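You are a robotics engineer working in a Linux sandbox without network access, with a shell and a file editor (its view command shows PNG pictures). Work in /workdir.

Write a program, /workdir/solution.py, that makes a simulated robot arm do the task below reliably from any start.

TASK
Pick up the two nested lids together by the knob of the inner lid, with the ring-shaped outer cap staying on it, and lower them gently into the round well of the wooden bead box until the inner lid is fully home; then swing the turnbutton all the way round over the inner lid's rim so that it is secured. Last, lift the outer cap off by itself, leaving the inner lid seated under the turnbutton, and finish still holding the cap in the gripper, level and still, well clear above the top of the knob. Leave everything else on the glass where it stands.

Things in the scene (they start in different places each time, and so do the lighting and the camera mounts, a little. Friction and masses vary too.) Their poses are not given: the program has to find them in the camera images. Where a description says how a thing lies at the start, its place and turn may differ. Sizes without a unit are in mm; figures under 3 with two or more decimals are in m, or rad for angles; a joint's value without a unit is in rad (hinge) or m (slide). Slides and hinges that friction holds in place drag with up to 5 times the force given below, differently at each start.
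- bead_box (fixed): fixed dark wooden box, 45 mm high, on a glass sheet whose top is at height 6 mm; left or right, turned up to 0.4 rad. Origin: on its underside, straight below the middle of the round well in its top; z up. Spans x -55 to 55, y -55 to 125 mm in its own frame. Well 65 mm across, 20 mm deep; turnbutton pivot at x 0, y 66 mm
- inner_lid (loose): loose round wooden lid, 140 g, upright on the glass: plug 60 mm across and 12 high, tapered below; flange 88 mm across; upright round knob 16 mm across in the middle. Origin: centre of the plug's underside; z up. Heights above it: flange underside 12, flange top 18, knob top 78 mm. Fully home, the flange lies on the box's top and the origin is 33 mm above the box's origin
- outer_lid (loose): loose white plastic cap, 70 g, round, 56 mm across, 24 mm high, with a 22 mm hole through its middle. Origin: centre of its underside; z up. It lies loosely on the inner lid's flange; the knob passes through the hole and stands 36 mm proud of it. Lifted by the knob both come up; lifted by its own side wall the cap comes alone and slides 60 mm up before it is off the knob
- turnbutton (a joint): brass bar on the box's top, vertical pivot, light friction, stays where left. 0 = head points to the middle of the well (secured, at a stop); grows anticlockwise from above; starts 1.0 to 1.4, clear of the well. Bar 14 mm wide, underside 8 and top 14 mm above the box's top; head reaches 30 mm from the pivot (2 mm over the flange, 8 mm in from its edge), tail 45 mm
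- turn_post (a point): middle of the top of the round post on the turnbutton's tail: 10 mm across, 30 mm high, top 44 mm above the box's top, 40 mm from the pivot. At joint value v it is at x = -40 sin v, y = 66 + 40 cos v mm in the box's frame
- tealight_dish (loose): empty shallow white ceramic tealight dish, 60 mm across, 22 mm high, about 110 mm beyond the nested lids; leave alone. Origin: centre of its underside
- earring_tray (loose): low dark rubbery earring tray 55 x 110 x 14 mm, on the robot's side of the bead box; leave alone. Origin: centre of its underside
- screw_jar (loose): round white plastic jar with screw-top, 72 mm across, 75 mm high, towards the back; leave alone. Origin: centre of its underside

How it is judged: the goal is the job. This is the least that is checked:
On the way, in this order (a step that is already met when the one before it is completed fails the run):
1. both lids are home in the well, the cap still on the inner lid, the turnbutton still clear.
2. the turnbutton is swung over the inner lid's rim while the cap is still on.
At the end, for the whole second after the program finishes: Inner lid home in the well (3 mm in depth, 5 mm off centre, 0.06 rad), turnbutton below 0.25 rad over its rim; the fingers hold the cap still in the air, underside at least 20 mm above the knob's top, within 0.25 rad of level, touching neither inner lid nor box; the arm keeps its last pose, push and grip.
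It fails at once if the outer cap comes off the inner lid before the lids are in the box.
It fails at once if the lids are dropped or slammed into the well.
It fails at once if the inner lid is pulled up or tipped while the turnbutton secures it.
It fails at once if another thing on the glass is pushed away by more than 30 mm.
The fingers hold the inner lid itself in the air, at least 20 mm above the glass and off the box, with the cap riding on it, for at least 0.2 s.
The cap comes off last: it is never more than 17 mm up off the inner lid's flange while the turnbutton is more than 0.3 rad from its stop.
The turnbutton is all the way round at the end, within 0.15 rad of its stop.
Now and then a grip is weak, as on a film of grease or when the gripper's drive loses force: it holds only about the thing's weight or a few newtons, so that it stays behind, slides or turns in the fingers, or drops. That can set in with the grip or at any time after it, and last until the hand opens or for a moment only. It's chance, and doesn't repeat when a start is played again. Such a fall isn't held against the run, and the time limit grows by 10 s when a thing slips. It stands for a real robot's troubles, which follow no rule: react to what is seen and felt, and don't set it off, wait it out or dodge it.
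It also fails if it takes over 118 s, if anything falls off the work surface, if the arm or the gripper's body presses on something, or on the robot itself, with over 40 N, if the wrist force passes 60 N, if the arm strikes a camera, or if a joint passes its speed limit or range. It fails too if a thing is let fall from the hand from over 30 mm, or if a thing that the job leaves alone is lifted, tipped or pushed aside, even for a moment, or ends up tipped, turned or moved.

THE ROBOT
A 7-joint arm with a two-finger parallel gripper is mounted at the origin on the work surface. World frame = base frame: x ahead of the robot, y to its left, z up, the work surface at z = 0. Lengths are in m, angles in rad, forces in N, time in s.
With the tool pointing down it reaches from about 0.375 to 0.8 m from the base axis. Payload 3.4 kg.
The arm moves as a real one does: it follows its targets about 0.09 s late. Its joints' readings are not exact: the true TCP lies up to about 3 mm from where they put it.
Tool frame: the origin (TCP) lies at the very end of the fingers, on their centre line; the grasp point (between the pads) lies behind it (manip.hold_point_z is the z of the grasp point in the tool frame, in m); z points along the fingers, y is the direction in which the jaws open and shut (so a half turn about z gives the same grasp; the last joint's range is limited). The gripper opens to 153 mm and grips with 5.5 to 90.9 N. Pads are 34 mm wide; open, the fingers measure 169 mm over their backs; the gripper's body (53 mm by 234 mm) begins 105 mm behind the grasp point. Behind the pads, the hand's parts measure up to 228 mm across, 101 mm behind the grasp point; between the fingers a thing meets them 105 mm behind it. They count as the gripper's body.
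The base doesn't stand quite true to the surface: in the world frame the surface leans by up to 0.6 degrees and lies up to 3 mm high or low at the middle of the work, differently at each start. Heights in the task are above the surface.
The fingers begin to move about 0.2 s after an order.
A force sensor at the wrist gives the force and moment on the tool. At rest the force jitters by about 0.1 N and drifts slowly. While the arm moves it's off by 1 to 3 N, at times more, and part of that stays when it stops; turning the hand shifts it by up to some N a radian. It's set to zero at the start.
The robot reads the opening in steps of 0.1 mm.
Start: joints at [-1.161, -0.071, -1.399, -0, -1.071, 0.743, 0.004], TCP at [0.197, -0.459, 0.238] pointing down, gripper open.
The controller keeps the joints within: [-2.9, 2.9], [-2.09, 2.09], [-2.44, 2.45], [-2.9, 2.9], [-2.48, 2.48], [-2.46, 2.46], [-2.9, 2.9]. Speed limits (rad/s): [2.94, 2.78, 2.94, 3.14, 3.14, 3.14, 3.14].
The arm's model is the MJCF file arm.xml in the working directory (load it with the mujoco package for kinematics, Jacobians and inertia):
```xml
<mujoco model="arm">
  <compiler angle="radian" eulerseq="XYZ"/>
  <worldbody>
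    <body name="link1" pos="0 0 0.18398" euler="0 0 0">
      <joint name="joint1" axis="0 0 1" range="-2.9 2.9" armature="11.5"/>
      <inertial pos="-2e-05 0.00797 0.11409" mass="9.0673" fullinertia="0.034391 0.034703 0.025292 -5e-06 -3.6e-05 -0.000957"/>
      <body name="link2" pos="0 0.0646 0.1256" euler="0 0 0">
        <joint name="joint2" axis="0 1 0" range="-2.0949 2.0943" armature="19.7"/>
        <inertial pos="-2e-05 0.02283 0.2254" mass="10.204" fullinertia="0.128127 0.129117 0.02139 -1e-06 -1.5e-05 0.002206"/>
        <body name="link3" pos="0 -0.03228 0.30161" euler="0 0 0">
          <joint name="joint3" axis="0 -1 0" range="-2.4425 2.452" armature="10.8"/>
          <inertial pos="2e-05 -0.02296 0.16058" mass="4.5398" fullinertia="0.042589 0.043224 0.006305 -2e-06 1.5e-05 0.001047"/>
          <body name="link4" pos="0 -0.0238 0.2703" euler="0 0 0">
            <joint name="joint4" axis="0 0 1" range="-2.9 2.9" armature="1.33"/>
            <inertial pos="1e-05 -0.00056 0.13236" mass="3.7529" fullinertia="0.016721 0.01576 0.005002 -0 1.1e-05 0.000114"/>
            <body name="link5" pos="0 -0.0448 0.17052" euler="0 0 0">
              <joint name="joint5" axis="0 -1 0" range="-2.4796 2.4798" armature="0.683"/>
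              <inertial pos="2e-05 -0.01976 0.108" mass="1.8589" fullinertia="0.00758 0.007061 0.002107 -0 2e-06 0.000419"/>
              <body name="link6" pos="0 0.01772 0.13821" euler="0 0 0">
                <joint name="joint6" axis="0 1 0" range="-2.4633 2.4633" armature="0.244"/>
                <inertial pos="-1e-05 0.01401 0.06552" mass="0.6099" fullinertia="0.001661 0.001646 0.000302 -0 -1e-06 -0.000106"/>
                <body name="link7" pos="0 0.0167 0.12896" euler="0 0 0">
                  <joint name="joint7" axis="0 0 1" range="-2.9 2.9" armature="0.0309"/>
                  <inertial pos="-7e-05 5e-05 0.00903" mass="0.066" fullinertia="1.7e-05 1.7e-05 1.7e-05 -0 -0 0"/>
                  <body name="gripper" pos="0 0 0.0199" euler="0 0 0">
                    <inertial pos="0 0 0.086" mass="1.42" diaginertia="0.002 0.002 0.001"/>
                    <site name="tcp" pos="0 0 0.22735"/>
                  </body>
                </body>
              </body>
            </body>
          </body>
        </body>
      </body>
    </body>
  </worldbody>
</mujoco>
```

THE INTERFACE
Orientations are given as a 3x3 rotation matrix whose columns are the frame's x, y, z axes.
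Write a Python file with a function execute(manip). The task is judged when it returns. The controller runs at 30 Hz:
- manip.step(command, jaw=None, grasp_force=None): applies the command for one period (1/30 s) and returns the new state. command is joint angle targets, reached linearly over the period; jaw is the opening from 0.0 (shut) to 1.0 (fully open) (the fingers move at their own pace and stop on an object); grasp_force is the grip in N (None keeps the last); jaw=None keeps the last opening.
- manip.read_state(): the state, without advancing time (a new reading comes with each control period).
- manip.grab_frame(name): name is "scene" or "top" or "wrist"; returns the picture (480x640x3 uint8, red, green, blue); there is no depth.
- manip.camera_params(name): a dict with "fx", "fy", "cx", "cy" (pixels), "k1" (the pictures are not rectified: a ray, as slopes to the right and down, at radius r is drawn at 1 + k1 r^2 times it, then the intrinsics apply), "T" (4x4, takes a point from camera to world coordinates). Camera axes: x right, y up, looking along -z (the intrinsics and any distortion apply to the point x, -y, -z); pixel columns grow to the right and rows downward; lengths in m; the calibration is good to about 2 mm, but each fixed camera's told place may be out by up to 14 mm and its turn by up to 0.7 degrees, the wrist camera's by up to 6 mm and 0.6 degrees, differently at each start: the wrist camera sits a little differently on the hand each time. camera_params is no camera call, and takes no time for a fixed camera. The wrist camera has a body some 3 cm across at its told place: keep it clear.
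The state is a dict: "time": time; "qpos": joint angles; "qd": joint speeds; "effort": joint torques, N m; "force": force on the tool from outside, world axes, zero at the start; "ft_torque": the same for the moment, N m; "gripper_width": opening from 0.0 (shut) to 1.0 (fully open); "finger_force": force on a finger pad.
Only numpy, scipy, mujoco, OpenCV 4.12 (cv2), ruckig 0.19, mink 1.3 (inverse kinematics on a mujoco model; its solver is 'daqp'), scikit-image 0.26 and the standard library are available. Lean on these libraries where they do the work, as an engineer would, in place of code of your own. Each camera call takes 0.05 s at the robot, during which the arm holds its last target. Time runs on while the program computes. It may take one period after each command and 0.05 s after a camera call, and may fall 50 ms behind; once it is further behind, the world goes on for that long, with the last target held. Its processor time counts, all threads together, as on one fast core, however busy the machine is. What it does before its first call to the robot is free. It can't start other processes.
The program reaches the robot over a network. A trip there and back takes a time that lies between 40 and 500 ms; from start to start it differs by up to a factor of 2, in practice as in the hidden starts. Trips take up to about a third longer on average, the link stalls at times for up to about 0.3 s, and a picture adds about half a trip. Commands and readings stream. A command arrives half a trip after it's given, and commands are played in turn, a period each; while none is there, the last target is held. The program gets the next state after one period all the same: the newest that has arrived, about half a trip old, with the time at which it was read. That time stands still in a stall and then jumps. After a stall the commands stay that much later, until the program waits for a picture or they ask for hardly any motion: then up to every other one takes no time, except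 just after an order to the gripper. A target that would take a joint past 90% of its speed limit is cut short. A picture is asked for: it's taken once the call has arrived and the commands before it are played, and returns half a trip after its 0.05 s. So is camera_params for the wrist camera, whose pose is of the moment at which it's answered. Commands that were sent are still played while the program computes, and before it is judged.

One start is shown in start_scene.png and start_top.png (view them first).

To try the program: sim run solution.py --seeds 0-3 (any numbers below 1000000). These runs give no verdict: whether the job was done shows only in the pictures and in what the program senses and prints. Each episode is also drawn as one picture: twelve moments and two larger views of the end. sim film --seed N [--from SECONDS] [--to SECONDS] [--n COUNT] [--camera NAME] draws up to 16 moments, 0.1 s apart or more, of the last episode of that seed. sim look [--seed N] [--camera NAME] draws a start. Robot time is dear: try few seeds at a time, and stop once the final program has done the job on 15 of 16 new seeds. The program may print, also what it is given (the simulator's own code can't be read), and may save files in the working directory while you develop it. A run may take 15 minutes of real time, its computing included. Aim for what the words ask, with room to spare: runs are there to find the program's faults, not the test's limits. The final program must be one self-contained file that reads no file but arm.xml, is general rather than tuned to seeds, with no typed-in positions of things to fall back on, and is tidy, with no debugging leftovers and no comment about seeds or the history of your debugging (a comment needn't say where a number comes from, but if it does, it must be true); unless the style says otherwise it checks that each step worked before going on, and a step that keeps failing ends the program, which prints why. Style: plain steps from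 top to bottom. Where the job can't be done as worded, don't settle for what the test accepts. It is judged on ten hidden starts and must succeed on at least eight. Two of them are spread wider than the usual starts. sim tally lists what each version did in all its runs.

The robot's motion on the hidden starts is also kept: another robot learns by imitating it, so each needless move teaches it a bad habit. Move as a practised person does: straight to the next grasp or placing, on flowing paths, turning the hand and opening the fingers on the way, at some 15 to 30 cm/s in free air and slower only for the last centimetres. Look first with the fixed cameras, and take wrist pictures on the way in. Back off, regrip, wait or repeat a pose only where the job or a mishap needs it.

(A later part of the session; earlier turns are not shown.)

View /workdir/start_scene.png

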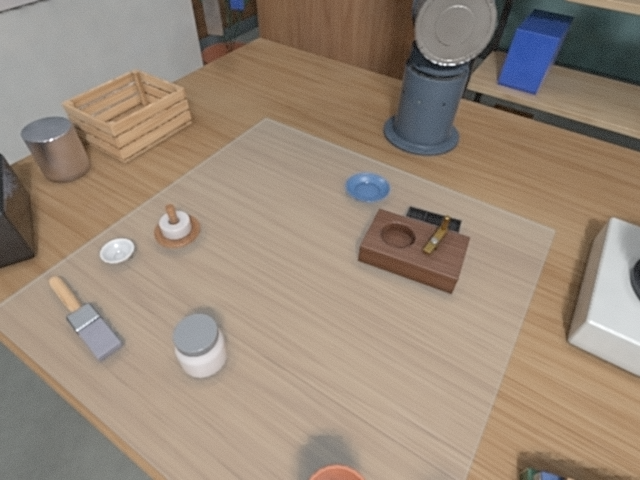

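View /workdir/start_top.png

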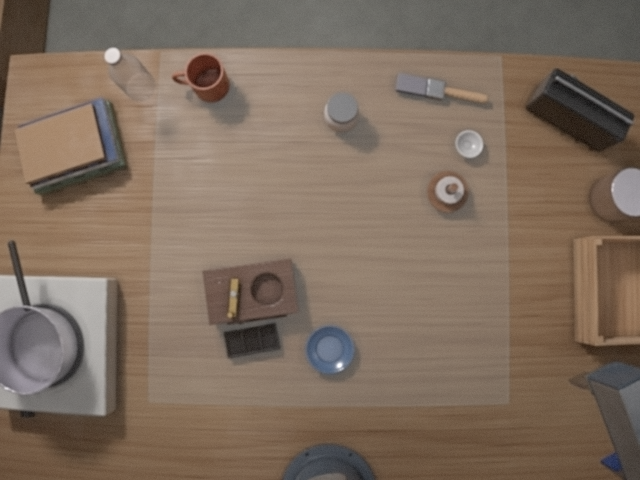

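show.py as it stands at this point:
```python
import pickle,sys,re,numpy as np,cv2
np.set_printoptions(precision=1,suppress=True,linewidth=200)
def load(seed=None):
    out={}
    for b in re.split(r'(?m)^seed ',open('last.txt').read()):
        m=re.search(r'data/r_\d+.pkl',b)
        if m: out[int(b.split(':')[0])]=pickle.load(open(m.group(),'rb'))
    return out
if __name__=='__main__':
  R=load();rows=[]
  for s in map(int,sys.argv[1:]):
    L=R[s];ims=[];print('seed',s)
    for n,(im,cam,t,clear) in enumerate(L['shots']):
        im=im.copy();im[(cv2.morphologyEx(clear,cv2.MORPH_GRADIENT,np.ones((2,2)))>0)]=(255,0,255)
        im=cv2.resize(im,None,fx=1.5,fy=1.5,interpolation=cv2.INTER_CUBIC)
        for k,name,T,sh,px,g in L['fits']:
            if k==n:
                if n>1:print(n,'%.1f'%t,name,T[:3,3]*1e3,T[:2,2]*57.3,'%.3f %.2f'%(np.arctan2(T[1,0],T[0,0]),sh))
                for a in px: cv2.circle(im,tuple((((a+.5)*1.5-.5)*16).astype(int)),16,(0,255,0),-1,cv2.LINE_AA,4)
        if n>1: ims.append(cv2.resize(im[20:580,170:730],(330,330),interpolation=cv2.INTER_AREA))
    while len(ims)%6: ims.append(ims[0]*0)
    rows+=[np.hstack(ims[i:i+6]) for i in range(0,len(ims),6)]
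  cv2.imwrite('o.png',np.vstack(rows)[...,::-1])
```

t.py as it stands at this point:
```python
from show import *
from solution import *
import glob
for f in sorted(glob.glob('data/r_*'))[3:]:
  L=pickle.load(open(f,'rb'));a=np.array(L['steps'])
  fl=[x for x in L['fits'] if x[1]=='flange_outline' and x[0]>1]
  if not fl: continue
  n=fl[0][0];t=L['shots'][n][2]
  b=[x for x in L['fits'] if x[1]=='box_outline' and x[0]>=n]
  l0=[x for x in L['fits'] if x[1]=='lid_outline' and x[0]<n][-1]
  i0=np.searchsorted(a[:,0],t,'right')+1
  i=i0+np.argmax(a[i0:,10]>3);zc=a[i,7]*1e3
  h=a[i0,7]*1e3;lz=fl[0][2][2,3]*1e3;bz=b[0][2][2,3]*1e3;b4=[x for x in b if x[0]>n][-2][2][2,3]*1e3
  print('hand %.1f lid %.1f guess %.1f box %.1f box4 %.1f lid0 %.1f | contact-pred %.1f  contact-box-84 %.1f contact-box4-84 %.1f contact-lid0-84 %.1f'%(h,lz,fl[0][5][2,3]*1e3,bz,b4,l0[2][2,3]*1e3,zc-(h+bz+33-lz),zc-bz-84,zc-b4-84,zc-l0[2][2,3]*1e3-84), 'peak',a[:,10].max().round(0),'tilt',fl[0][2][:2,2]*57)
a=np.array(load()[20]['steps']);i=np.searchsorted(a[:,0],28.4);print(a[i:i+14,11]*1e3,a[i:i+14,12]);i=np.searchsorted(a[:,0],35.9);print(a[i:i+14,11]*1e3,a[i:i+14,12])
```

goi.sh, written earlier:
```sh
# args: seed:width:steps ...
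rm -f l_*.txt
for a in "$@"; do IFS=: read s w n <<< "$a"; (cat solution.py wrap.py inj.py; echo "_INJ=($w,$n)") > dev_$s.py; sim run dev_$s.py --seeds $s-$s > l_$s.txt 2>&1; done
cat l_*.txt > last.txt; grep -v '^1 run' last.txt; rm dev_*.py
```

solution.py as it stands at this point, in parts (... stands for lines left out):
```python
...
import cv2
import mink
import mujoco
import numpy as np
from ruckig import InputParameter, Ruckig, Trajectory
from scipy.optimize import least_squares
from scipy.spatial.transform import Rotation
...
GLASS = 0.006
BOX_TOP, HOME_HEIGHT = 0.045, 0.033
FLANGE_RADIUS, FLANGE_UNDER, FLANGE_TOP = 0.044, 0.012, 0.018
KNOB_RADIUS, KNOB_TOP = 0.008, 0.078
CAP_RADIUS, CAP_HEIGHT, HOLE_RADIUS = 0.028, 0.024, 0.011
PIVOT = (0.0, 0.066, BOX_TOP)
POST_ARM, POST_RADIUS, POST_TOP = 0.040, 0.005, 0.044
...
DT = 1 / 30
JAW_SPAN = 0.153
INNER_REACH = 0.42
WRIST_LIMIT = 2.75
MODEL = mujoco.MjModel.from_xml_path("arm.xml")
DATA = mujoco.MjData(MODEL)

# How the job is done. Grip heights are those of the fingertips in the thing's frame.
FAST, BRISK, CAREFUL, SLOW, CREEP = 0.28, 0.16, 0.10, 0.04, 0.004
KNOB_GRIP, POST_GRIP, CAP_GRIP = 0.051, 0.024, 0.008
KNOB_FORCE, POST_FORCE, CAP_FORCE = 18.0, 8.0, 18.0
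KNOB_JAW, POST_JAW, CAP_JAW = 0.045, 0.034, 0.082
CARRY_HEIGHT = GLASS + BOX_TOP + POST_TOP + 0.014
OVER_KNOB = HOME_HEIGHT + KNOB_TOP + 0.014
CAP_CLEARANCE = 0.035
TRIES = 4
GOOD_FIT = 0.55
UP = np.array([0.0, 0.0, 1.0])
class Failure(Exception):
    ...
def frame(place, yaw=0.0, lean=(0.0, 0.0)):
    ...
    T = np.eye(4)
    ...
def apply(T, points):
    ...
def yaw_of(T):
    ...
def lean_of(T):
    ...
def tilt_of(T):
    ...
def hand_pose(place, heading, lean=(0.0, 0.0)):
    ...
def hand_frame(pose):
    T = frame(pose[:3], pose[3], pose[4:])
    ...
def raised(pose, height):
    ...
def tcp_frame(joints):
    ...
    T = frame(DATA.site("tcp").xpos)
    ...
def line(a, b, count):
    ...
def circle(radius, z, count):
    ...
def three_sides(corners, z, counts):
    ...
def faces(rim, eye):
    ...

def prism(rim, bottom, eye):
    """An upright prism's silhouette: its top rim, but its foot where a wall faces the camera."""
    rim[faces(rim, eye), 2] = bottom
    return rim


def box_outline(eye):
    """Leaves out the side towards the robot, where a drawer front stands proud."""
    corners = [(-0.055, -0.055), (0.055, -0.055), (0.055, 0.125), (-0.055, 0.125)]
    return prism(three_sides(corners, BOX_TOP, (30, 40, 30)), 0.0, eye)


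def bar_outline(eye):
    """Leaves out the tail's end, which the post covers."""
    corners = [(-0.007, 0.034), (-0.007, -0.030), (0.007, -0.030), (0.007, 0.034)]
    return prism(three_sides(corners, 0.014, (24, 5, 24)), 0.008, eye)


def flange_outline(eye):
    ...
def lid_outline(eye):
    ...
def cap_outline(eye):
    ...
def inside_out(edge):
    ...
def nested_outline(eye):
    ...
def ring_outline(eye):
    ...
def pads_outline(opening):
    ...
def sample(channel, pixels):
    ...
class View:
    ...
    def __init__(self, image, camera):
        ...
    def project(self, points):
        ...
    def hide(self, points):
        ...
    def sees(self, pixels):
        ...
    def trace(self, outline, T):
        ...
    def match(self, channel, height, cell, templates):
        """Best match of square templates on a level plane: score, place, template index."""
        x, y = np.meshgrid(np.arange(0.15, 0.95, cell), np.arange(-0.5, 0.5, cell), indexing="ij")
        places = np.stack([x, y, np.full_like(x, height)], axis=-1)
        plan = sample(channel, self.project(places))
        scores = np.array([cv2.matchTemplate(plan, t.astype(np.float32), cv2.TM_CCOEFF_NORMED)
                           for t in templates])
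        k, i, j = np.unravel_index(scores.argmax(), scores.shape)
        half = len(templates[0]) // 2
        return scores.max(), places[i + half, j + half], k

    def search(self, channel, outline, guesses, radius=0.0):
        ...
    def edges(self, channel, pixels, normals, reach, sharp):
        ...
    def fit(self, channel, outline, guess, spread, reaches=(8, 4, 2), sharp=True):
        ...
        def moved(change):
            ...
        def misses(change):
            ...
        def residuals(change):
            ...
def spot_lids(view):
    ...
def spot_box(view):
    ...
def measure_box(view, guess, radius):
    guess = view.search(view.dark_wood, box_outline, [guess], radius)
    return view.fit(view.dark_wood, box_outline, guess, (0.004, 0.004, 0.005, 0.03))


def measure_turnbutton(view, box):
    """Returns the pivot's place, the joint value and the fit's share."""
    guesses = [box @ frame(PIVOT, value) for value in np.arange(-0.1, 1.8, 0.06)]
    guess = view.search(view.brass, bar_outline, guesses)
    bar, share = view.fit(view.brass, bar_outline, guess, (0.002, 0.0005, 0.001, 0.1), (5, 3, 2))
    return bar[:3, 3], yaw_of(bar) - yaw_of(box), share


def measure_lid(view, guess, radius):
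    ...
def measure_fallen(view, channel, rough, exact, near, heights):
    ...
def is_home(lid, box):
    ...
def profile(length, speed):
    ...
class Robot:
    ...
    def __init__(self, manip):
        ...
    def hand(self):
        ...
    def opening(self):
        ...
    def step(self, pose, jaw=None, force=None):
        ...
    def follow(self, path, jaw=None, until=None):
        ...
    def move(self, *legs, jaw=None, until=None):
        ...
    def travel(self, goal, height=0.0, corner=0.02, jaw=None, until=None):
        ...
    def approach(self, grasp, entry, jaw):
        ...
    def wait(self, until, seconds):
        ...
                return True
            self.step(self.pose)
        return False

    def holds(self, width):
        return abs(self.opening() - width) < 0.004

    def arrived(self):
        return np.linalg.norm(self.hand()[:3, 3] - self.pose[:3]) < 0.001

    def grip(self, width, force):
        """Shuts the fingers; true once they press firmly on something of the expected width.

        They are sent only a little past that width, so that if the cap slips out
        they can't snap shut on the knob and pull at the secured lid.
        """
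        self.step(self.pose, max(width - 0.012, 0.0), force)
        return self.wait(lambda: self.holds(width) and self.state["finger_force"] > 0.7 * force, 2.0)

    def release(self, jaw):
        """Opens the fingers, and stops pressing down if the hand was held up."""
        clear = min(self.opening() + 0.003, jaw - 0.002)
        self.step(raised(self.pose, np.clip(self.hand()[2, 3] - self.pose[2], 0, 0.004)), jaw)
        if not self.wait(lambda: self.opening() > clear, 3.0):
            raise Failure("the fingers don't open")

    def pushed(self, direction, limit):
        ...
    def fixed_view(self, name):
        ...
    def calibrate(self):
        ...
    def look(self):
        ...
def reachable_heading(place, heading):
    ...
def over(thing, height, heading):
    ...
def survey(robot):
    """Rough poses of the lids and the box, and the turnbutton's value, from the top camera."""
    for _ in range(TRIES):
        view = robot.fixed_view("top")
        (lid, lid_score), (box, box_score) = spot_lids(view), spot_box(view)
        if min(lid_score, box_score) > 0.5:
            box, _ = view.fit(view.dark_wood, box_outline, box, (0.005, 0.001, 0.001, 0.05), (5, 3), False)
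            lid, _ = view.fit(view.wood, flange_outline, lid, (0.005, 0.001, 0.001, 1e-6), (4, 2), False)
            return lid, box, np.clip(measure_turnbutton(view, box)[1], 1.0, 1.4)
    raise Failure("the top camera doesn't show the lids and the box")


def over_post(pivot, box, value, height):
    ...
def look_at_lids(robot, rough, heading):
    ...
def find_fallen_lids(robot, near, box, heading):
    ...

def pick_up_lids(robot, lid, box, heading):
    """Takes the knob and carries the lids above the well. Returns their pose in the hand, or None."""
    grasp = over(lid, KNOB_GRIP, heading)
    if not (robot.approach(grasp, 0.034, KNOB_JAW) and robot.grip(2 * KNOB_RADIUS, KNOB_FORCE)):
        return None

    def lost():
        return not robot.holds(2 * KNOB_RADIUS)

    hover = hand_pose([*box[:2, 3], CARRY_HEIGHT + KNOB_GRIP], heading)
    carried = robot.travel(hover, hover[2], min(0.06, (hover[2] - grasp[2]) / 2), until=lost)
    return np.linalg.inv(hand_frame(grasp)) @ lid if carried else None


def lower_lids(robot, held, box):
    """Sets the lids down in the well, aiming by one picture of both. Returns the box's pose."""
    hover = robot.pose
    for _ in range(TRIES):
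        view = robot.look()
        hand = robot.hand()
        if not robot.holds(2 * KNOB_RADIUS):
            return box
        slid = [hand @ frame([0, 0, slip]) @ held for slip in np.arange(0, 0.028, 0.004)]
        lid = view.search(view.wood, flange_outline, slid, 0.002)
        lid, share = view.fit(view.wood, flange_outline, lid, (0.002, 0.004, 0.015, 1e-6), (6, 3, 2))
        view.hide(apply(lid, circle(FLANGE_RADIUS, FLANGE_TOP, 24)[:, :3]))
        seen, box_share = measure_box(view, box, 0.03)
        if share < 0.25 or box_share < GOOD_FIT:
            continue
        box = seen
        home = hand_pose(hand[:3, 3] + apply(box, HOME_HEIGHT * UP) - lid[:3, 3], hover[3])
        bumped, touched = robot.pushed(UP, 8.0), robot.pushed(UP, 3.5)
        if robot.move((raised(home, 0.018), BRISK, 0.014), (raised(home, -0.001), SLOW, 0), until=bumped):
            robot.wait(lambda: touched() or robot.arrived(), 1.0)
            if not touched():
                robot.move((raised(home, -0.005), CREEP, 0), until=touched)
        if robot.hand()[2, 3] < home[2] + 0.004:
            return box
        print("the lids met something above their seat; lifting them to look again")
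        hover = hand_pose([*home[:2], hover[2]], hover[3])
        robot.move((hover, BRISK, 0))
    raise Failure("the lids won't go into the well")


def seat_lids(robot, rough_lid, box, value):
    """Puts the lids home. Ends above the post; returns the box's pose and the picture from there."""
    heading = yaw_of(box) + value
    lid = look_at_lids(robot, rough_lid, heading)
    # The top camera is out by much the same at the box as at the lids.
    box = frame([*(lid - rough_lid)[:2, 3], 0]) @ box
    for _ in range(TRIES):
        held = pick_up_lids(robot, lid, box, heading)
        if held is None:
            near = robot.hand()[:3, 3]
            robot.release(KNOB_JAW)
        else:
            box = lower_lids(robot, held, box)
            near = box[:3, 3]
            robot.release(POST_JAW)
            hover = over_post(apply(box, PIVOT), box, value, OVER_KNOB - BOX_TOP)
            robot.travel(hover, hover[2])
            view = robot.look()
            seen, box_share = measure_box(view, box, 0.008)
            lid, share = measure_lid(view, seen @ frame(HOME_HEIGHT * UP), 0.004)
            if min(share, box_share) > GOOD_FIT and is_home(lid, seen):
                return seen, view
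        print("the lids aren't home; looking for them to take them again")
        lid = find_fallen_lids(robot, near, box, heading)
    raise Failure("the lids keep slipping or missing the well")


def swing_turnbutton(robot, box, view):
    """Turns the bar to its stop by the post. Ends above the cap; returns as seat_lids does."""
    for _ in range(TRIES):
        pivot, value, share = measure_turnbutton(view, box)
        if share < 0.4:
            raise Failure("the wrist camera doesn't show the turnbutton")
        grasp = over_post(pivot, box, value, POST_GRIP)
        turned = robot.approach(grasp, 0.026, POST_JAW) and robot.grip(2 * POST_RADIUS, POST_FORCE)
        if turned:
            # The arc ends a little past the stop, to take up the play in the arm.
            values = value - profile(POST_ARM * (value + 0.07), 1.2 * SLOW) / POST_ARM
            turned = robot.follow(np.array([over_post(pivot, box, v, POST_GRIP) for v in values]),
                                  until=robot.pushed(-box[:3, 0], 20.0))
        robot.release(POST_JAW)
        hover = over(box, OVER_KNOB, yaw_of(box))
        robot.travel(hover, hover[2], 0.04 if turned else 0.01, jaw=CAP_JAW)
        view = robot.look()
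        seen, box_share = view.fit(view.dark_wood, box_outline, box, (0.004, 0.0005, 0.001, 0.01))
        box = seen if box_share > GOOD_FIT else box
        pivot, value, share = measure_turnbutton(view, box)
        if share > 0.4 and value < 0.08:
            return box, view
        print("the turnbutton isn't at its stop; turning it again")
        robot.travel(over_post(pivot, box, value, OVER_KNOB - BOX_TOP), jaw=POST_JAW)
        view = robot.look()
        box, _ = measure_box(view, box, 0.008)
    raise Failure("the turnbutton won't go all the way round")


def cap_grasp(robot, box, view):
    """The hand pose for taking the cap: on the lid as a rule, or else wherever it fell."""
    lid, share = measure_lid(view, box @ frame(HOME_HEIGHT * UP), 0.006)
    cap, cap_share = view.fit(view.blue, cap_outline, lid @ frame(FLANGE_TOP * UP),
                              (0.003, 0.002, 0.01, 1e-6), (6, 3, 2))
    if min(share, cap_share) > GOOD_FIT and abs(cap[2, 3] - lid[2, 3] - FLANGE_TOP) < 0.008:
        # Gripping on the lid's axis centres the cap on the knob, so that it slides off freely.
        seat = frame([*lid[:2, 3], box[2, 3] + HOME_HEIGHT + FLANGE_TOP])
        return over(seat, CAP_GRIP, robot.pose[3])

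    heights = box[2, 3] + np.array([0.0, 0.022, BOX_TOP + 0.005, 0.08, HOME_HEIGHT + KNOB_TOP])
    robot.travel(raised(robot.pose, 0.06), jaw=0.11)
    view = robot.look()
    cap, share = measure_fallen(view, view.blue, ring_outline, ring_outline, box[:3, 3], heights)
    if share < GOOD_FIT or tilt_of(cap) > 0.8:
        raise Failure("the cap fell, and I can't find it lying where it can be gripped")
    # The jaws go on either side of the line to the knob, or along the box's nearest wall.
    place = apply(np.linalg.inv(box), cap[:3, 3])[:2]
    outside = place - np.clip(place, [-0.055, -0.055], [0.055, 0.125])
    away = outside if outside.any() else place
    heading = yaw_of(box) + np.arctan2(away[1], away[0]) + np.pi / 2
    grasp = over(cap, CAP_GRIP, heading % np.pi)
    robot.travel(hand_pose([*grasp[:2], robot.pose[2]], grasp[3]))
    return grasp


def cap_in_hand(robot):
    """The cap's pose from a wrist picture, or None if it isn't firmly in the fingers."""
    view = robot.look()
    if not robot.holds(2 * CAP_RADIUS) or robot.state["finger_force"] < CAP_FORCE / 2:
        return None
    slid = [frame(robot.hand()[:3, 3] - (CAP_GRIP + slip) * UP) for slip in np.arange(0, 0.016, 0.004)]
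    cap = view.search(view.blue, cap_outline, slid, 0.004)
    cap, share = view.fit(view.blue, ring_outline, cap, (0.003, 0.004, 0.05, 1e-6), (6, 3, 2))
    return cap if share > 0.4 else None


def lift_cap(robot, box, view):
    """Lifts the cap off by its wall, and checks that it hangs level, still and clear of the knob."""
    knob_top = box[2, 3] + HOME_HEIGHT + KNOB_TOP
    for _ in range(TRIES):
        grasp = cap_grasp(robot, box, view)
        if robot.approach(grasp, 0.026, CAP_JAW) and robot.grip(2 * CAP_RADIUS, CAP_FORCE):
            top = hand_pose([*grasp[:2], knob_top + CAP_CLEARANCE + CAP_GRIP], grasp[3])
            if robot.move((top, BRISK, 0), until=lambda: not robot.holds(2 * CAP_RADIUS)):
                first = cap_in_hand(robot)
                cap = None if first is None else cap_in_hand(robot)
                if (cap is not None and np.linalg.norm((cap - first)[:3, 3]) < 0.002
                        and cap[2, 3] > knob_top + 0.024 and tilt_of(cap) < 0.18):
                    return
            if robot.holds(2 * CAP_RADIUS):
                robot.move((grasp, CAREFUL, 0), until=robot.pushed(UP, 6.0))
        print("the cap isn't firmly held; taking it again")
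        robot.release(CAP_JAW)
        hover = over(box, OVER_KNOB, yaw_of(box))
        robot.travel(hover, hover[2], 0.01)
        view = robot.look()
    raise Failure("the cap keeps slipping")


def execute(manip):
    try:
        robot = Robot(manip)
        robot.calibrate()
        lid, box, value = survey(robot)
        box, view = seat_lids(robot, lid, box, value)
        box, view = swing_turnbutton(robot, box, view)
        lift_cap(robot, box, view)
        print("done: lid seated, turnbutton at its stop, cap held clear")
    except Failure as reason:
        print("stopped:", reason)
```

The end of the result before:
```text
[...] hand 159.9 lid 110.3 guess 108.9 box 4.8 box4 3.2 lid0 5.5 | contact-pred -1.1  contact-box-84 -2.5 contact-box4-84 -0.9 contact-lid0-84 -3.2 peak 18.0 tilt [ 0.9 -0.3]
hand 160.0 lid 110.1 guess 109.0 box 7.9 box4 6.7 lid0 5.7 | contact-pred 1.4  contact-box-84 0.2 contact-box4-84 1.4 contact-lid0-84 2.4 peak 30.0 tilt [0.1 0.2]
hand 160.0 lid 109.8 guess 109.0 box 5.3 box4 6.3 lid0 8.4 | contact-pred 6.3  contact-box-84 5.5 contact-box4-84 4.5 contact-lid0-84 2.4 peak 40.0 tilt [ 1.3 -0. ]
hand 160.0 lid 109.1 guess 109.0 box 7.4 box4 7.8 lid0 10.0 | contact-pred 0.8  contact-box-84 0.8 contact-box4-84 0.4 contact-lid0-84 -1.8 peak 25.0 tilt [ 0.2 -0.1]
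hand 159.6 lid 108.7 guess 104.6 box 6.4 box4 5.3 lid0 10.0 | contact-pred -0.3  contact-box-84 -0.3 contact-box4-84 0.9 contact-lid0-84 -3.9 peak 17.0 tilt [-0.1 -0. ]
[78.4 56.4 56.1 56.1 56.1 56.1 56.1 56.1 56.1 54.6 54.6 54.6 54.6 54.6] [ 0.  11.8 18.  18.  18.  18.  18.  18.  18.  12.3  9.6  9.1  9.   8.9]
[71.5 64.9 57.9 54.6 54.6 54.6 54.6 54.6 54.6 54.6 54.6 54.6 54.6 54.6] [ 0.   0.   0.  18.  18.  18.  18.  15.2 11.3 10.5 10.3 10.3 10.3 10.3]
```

```bash
cd /workdir; cat > t.py <<'E'
from show import *
from solution import *
L=load()[21];a=np.array(L['steps'])
for t in(21.7,24.8):
  i=np.searchsorted(a[:,0],t);print(np.c_[a[:,0],a[:,[3,5,6,7]]*1e3,a[:,8:11]][i:i+24].T)
r=[]
for n in (7,8):
  im=cv2.resize(L['shots'][n][0][130:370,130:430],None,fx=3,fy=3,interpolation=cv2.INTER_CUBIC)
  for f in L['fits']:
    if f[0]==n:
      for p in f[4]: cv2.circle(im,tuple((((p-130+.5)*3-.5)*16).astype(int)),16,(0,255,0),-1,cv2.LINE_AA,4)
  r.append(im)
cv2.imwrite('o.png',np.hstack(r)[...,::-1])
E
python t.py
```

View /workdir/o.png

```text
[[ 21.7  21.8  21.8  21.9  21.9  21.9  21.9  21.9  22.   22.   22.   22.   22.1  22.1  22.1  22.1  22.3  22.3  22.4  22.4  22.4  22.5  22.5  22.5]
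 [ 87.5  87.4  87.4  87.4  87.4  87.4  87.4  87.4  87.5  87.6  88.   88.9  90.2  92.2  95.   98.6 102.8 107.4 112.4 117.7 123.  128.3 133.6 138.7]
 [572.4 573.2 573.2 573.  572.7 572.7 572.2 572.3 572.3 572.4 572.4 572.4 572.4 572.5 572.6 572.7 573.  573.  573.  573.  573.  573.  573.  573. ]
 [156.7 157.  157.  156.9 156.8 156.8 156.7 156.7 156.7 156.6 156.6 156.6 156.6 156.6 156.5 156.4 156.1 156.1 156.1 156.1 156.1 156.1 156.1 156.1]
 [103.5 102.3 101.1  99.6  97.9  97.9  96.1  94.8  94.1  94.   93.9  93.9  93.9  93.7  93.4  93.1  92.1  92.   92.   92.   92.   92.   92.1  92.2]
 [ -0.8   0.   -0.    0.3   0.    0.   -0.2  -4.1  -4.8  -6.3  -5.7  -5.7  -7.9  -9.1  -7.5  -7.6  -7.5  -7.2  -7.5  -7.7  -7.4  -7.6  -7.   -4.3]
 [  0.8   0.8   0.5   1.1   0.6   0.6   0.7   0.4  -0.8  -0.6  -1.4  -1.4  -1.4  -2.2  -3.5  -3.9  -3.5  -2.9  -2.9  -3.1  -3.   -3.3  -3.3  -2.6]
 [ -1.6  -1.7  -2.3  -2.   -2.2  -2.2  -2.5  34.1  32.9  36.2  33.3  33.3  37.   39.5  35.3  33.4  36.6  38.3  37.9  37.7  37.7  36.2  29.5  17.4]]
[[ 24.8  24.8  24.9  24.9  25.   25.   25.   25.1  25.1  25.1  25.2  25.2  25.2  25.3  25.3  25.3  25.4  25.4  25.4  25.5  25.5  25.6  25.6  25.6]
 [ 88.1  88.1  88.1  88.1  88.1  88.1  88.1  88.1  92.1  92.1  92.1  92.1  92.1  92.1  92.1  92.1  92.1  92.1  92.1  92.1  92.1  92.1  92.1  92.1]
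 [572.6 572.7 572.6 572.  571.8 571.5 571.5 571.4 571.4 571.5 571.5 571.5 571.5 571.5 571.5 571.5 571.5 571.5 571.5 571.6 571.8 572.1 572.2 572.1]
 [157.  157.1 157.1 156.9 156.8 156.8 156.8 156.8 156.7 156.7 156.7 156.7 156.7 156.7 156.7 156.7 156.7 156.7 156.7 156.8 156.9 156.9 157.  157. ]
 [103.3 102.2 100.9  96.9  95.3  93.7  93.4  92.1  91.7  91.7  91.6  91.6  91.6  91.6  91.6  91.6  91.6  91.6  91.6  91.6  91.8  91.9  91.9  91.9]
 [ -0.   -0.   -0.4  -0.8  -0.5   0.3  -0.   -2.7  -4.1  -5.4  -6.1  -7.2  -7.8  -8.   -8.1  -8.2  -8.3  -8.3  -8.3  -5.7  -1.1   0.   -0.5  -0.5]
 [  0.1   0.1   0.7   0.7   0.1   0.4   0.8   0.2  -3.1  -3.4  -3.1  -3.4  -3.6  -3.7  -3.5  -3.6  -3.5  -3.9  -3.5  -2.5  -0.    0.3   0.4   0.4]
 [ -2.3  -1.7  -1.9  -1.4  -1.8  -2.4  -2.4  18.4  30.3  23.7  24.9  29.7  31.   31.2  31.3  31.3  31.2  31.3  31.4  22.7   2.    0.2   0.3  -0. ]]
```

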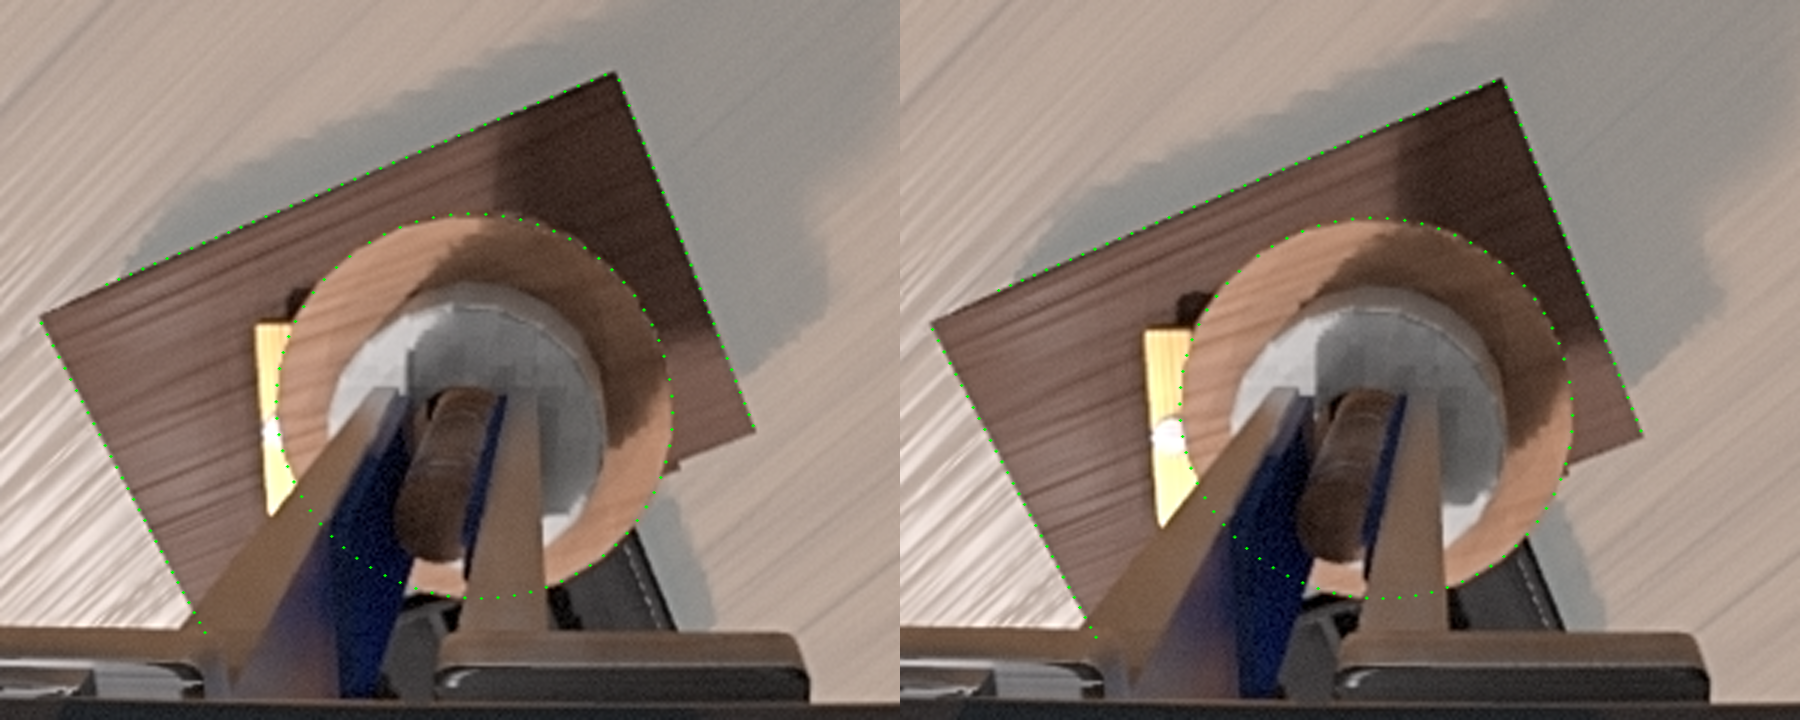

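```bash
cd /workdir; python - <<'E'
s=open('solution.py').read()
def rep(a,b):
    global s
    assert s.count(a)==1,a
    s=s.replace(a,b)
def between(a,b,new):
    global s
    i=s.index(a);j=s.index(b,i) if b else len(s)
    s=s[:i]+new+s[j:]
rep("KNOB_FORCE, POST_FORCE, CAP_FORCE = 18.0, 8.0, 18.0","KNOB_FORCE, POST_FORCE, CAP_FORCE, FIRM = 11.0, 8.0, 18.0, 3.5")
rep("0.10, 0.04, 0.004","0.10, 0.035, 0.004")
rep("1.2 * SLOW","0.05")
rep('self.state["finger_force"] > 0.7 * force, 2.0)','self.state["finger_force"] > FIRM, 2.0)')
rep('''        """Opens the fingers, and stops pressing down if the hand was held up."""
''','')
rep("self.step(raised(self.pose, np.clip(self.hand()[2, 3] - self.pose[2], 0, 0.004)), jaw)","self.step(self.pose, jaw)")
rep('''    def arrived(self):''','''    def loses(self, width):
        """A test that turns true once the fingers no longer stand at a thing's width."""
        return lambda: not self.holds(width)

    def arrived(self):''')
rep("np.arange(-0.5, 0.5, cell)","np.arange(-0.56, 0.56, cell)")
rep("box)[1], 1.0, 1.4)","box)[1], 0.9, 1.5)")
between("\n    def lost():","    return np.linalg.inv(hand_frame(grasp))",'''    hover = hand_pose([*box[:2, 3], CARRY_HEIGHT + KNOB_GRIP], heading)
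    corner = min(0.06, (hover[2] - grasp[2]) / 2)
    carried = robot.travel(hover, hover[2], corner, until=robot.loses(2 * KNOB_RADIUS))
''')
between("def lower_lids","def swing_turnbutton",'''def lower_lids(robot, held, box):
    """Sets the lids down in the well, aiming by one picture of both.

    Returns the box's pose, or None if the lids have left the fingers.
    """
    hover, lost = robot.pose, robot.loses(2 * KNOB_RADIUS)
    for _ in range(TRIES):
        view = robot.look()
        hand = robot.hand()
        if lost():
            return None
        slid = [hand @ frame(slip * UP) @ held for slip in np.arange(0, 0.028, 0.004)]
        lid = view.search(view.wood, flange_outline, slid, 0.002)
        lid, share = view.fit(view.wood, flange_outline, lid, (0.002, 0.004, 0.015, 1e-6), (6, 3, 2))
        view.hide(apply(lid, circle(FLANGE_RADIUS, FLANGE_TOP, 24)[:, :3]))
        seen, box_share = measure_box(view, box, 0.03)
        if share < 0.25 or box_share < GOOD_FIT:
            continue
        box = seen
        home = hand_pose(hand[:3, 3] + apply(box, HOME_HEIGHT * UP) - lid[:3, 3], hover[3])
        bumped, touched = robot.pushed(UP, 8.0), robot.pushed(UP, 3.5)
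        if robot.move((raised(home, 0.018), BRISK, 0.014), (raised(home, -0.001), SLOW, 0),
                      until=lambda: bumped() or lost()):
            robot.wait(lambda: touched() or robot.arrived(), 1.0)
            if not touched():
                robot.move((raised(home, -0.005), CREEP, 0), until=touched)
        if lost():
            return None
        if robot.hand()[2, 3] < home[2] + 0.007:
            return box
        print("the lids met something above their seat; lifting them to look again")
        hover = hand_pose([*home[:2], hover[2]], hover[3])
        robot.move((hover, CAREFUL, 0))
    raise Failure("can't see the way into the well, or it is blocked")


def seat_lids(robot, rough_lid, box, value):
    """Puts the lids home. Ends above the post; returns the box's pose and the picture from there."""
    heading = yaw_of(box) + value
    lid = look_at_lids(robot, rough_lid, heading)
    # The top camera is out by much the same at the box as at the lids.
    box = frame([*(lid - rough_lid)[:2, 3], 0]) @ box
    for _ in range(TRIES):
        seated_in = box
        if not is_home(lid, box):
            held = pick_up_lids(robot, lid, box, heading)
            seated_in = None if held is None else lower_lids(robot, held, box)
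            robot.release(POST_JAW)
        near = robot.hand()[:3, 3]
        if seated_in is not None:
            hover = over_post(apply(seated_in, PIVOT), seated_in, value, OVER_KNOB - BOX_TOP)
            robot.travel(hover, hover[2], jaw=POST_JAW)
            view = robot.look()
            box, box_share = measure_box(view, seated_in, 0.012)
            lid, share = measure_lid(view, box @ frame(HOME_HEIGHT * UP), 0.004)
            if min(share, box_share) > GOOD_FIT and is_home(lid, box):
                return box, view
        print("the lids aren't home; looking for them to take them again")
        lid = find_fallen_lids(robot, near, box, heading)
    raise Failure("the lids keep slipping or missing the well")


''')
between("def cap_in_hand","def execute",'''def cap_in_hand(robot):
    """The cap's pose in the tool frame from a wrist picture, or None if it isn't firmly held."""
    view = robot.look()
    hand = robot.hand()
    if not robot.holds(2 * CAP_RADIUS) or robot.state["finger_force"] < FIRM:
        return None
    slid = [frame(hand[:3, 3] - (CAP_GRIP + slip) * UP) for slip in np.arange(0, 0.016, 0.004)]
    cap = view.search(view.blue, cap_outline, slid, 0.004)
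    cap, share = view.fit(view.blue, ring_outline, cap, (0.003, 0.004, 0.05, 1e-6), (6, 3, 2))
    return np.linalg.inv(hand) @ cap if share > 0.4 else None


def cap_hangs_well(robot, knob_top):
    """Whether two pictures in a row show the cap still, level and clear of the knob."""
    first = cap_in_hand(robot)
    second = None if first is None else cap_in_hand(robot)
    if second is None:
        return False
    cap = robot.hand() @ second
    still = np.linalg.norm((second - first)[:3, 3]) < 0.0015
    return still and tilt_of(cap) < 0.18 and cap[2, 3] > knob_top + 0.024


def lift_cap(robot, box, view):
    """Lifts the cap off by its wall, and stays there holding it."""
    knob_top = box[2, 3] + HOME_HEIGHT + KNOB_TOP
    lost = robot.loses(2 * CAP_RADIUS)
    for _ in range(TRIES):
        grasp = cap_grasp(robot, box, view)
        if robot.approach(grasp, 0.026, CAP_JAW) and robot.grip(2 * CAP_RADIUS, CAP_FORCE):
            top = hand_pose([*grasp[:2], knob_top + CAP_CLEARANCE + CAP_GRIP], grasp[3])
            if robot.move((top, BRISK, 0), until=lost) and cap_hangs_well(robot, knob_top):
                return
            if not lost():
                # Put it back, but stop where the fingertips would miss it if it dropped out first.
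                bumped = robot.pushed(UP, 6.0)
                robot.move((raised(grasp, CAP_HEIGHT - CAP_GRIP + 0.003), CAREFUL, 0),
                           until=lambda: bumped() or lost())
        print("the cap isn't firmly held; taking it again")
        robot.release(CAP_JAW)
        hover = over(box, OVER_KNOB, yaw_of(box))
        hover[2] = max(hover[2], robot.pose[2])
        robot.travel(hover, hover[2], 0.01)
        view = robot.look()
    raise Failure("the cap keeps slipping")


''')
rep("    robot.travel(raised(robot.pose, 0.06), jaw=0.11)\n","    robot.travel(over(box, OVER_KNOB + 0.06, robot.pose[3]), jaw=0.11)\n")
open('solution.py','w').write(s)
E
cat > t.py <<'E'
from show import *
from solution import *
import glob
for f in sorted(glob.glob('data/p_*')):
  d=pickle.load(open(f,'rb'));v=View(d['top'],d['top_p']);l,s=spot_lids(v);l2,s2=spot_lids(View(d['scene'],d['scene_p']))
  u=v.project(l[:3,3]+[0,0,.03]).astype(int);im=d['top'].copy();im[u[1]-26:u[1]+26,u[0]-26:u[0]+26]=np.median(im[200:300,200:450],(0,1))
  print('%.2f next %.2f box %.2f scene %.2f'%(s,spot_lids(View(im,d['top_p']))[1],spot_box(v)[1],s2),(l2-l)[:2,3]*1e3)
for f in sorted(glob.glob('data/r_*')):
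  L=pickle.load(open(f,'rb'));F=L['fits'];v=[]
  for i,x in enumerate(F):
    if x[1]=='bar_outline': v.append(yaw_of(x[2])-yaw_of([y for y in F[:i] if y[1]=='box_outline'][-1][2]))
  print(np.round(v,3).tolist(),'pads',F[0][3])
E
python t.py; bash goi.sh 25:.016:52 26:.016:58 27:.056:22 28:.056:30; python show.py 25 26 27 28 >fits.txt
```

View /workdir/o.png

```text
0.79 next 0.32 box 0.86 scene 0.54 [-14.   2.]
0.85 next 0.35 box 0.78 scene 0.59 [ 28. -16.]
0.80 next 0.36 box 0.85 scene 0.54 [ 4. -6.]
0.84 next 0.35 box 0.88 scene 0.54 [14. 18.]
0.80 next 0.34 box 0.81 scene 0.51 [ 0. 24.]
0.79 next 0.35 box 0.83 scene 0.53 [ 6. -2.]
0.75 next 0.30 box 0.88 scene 0.48 [14. 12.]
0.76 next 0.32 box 0.85 scene 0.62 [-12.  10.]
0.77 next 0.29 box 0.86 scene 0.51 [20. 18.]
0.83 next 0.30 box 0.87 scene 0.56 [-14.   0.]
0.75 next 0.26 box 0.87 scene 0.54 [10. 18.]
0.77 next 0.32 box 0.77 scene 0.50 [18.  4.]
[1.369, 1.365, 0.022] pads 1.0
[1.291, 1.292, 0.012] pads 1.0
[1.144, 1.153, 0.029] pads 1.0
[1.201, 1.187, 0.033] pads 1.0
[1.207, 1.214, 0.02] pads 1.0
[1.234, 1.228, 0.025] pads 1.0
[1.365, 1.345, 0.008] pads 1.0
[1.239, 1.24, 0.018] pads 1.0
[1.186, 1.183, 0.002] pads 1.0
[1.163, 1.162, 0.005] pads 0.9888888888888889
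[1.01, 1.005, 0.004] pads 1.0
[1.281, 1.279, 0.012] pads 0.9888888888888889
seed 25: ran (24.22 s, 0.07 s of it while the program computed)
  peaks (forces smoothed over 0.04 s; joint_speed as a share of its limit): {'wrist_N': 18.99, 'joint_speed': 0.41}
  printed:
    done: lid seated, turnbutton at its stop, cap held clear
    data/r_22227766900.pkl
seed 25 drawn, picture: /workdir/pics/film_28_25.png
seed 26: ran (25.46 s, 0.07 s of it while the program computed)
  peaks (forces smoothed over 0.04 s; joint_speed as a share of its limit): {'wrist_N': 18.74, 'joint_speed': 0.39}
  printed:
    done: lid seated, turnbutton at its stop, cap held clear
    data/r_22249806258.pkl
seed 26 drawn, picture: /workdir/pics/film_29_26.png
seed 27: ran (32.14 s, 0.13 s of it while the program computed)
  peaks (forces smoothed over 0.04 s; joint_speed as a share of its limit): {'wrist_N': 16.04, 'joint_speed': 0.42}
  printed:
    the cap isn't firmly held; taking it again
    done: lid seated, turnbutton at its stop, cap held clear
    data/r_22274561337.pkl
seed 27 drawn, picture: /workdir/pics/film_30_27.png
seed 28: ran (34.51 s, 0.13 s of it while the program computed)
  peaks (forces smoothed over 0.04 s; joint_speed as a share of its limit): {'wrist_N': 26.56, 'joint_speed': 0.4}
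  printed:
    the cap isn't firmly held; taking it again
    done: lid seated, turnbutton at its stop, cap held clear
    data/r_22307075246.pkl
seed 28 drawn, picture: /workdir/pics/film_31_28.png
```

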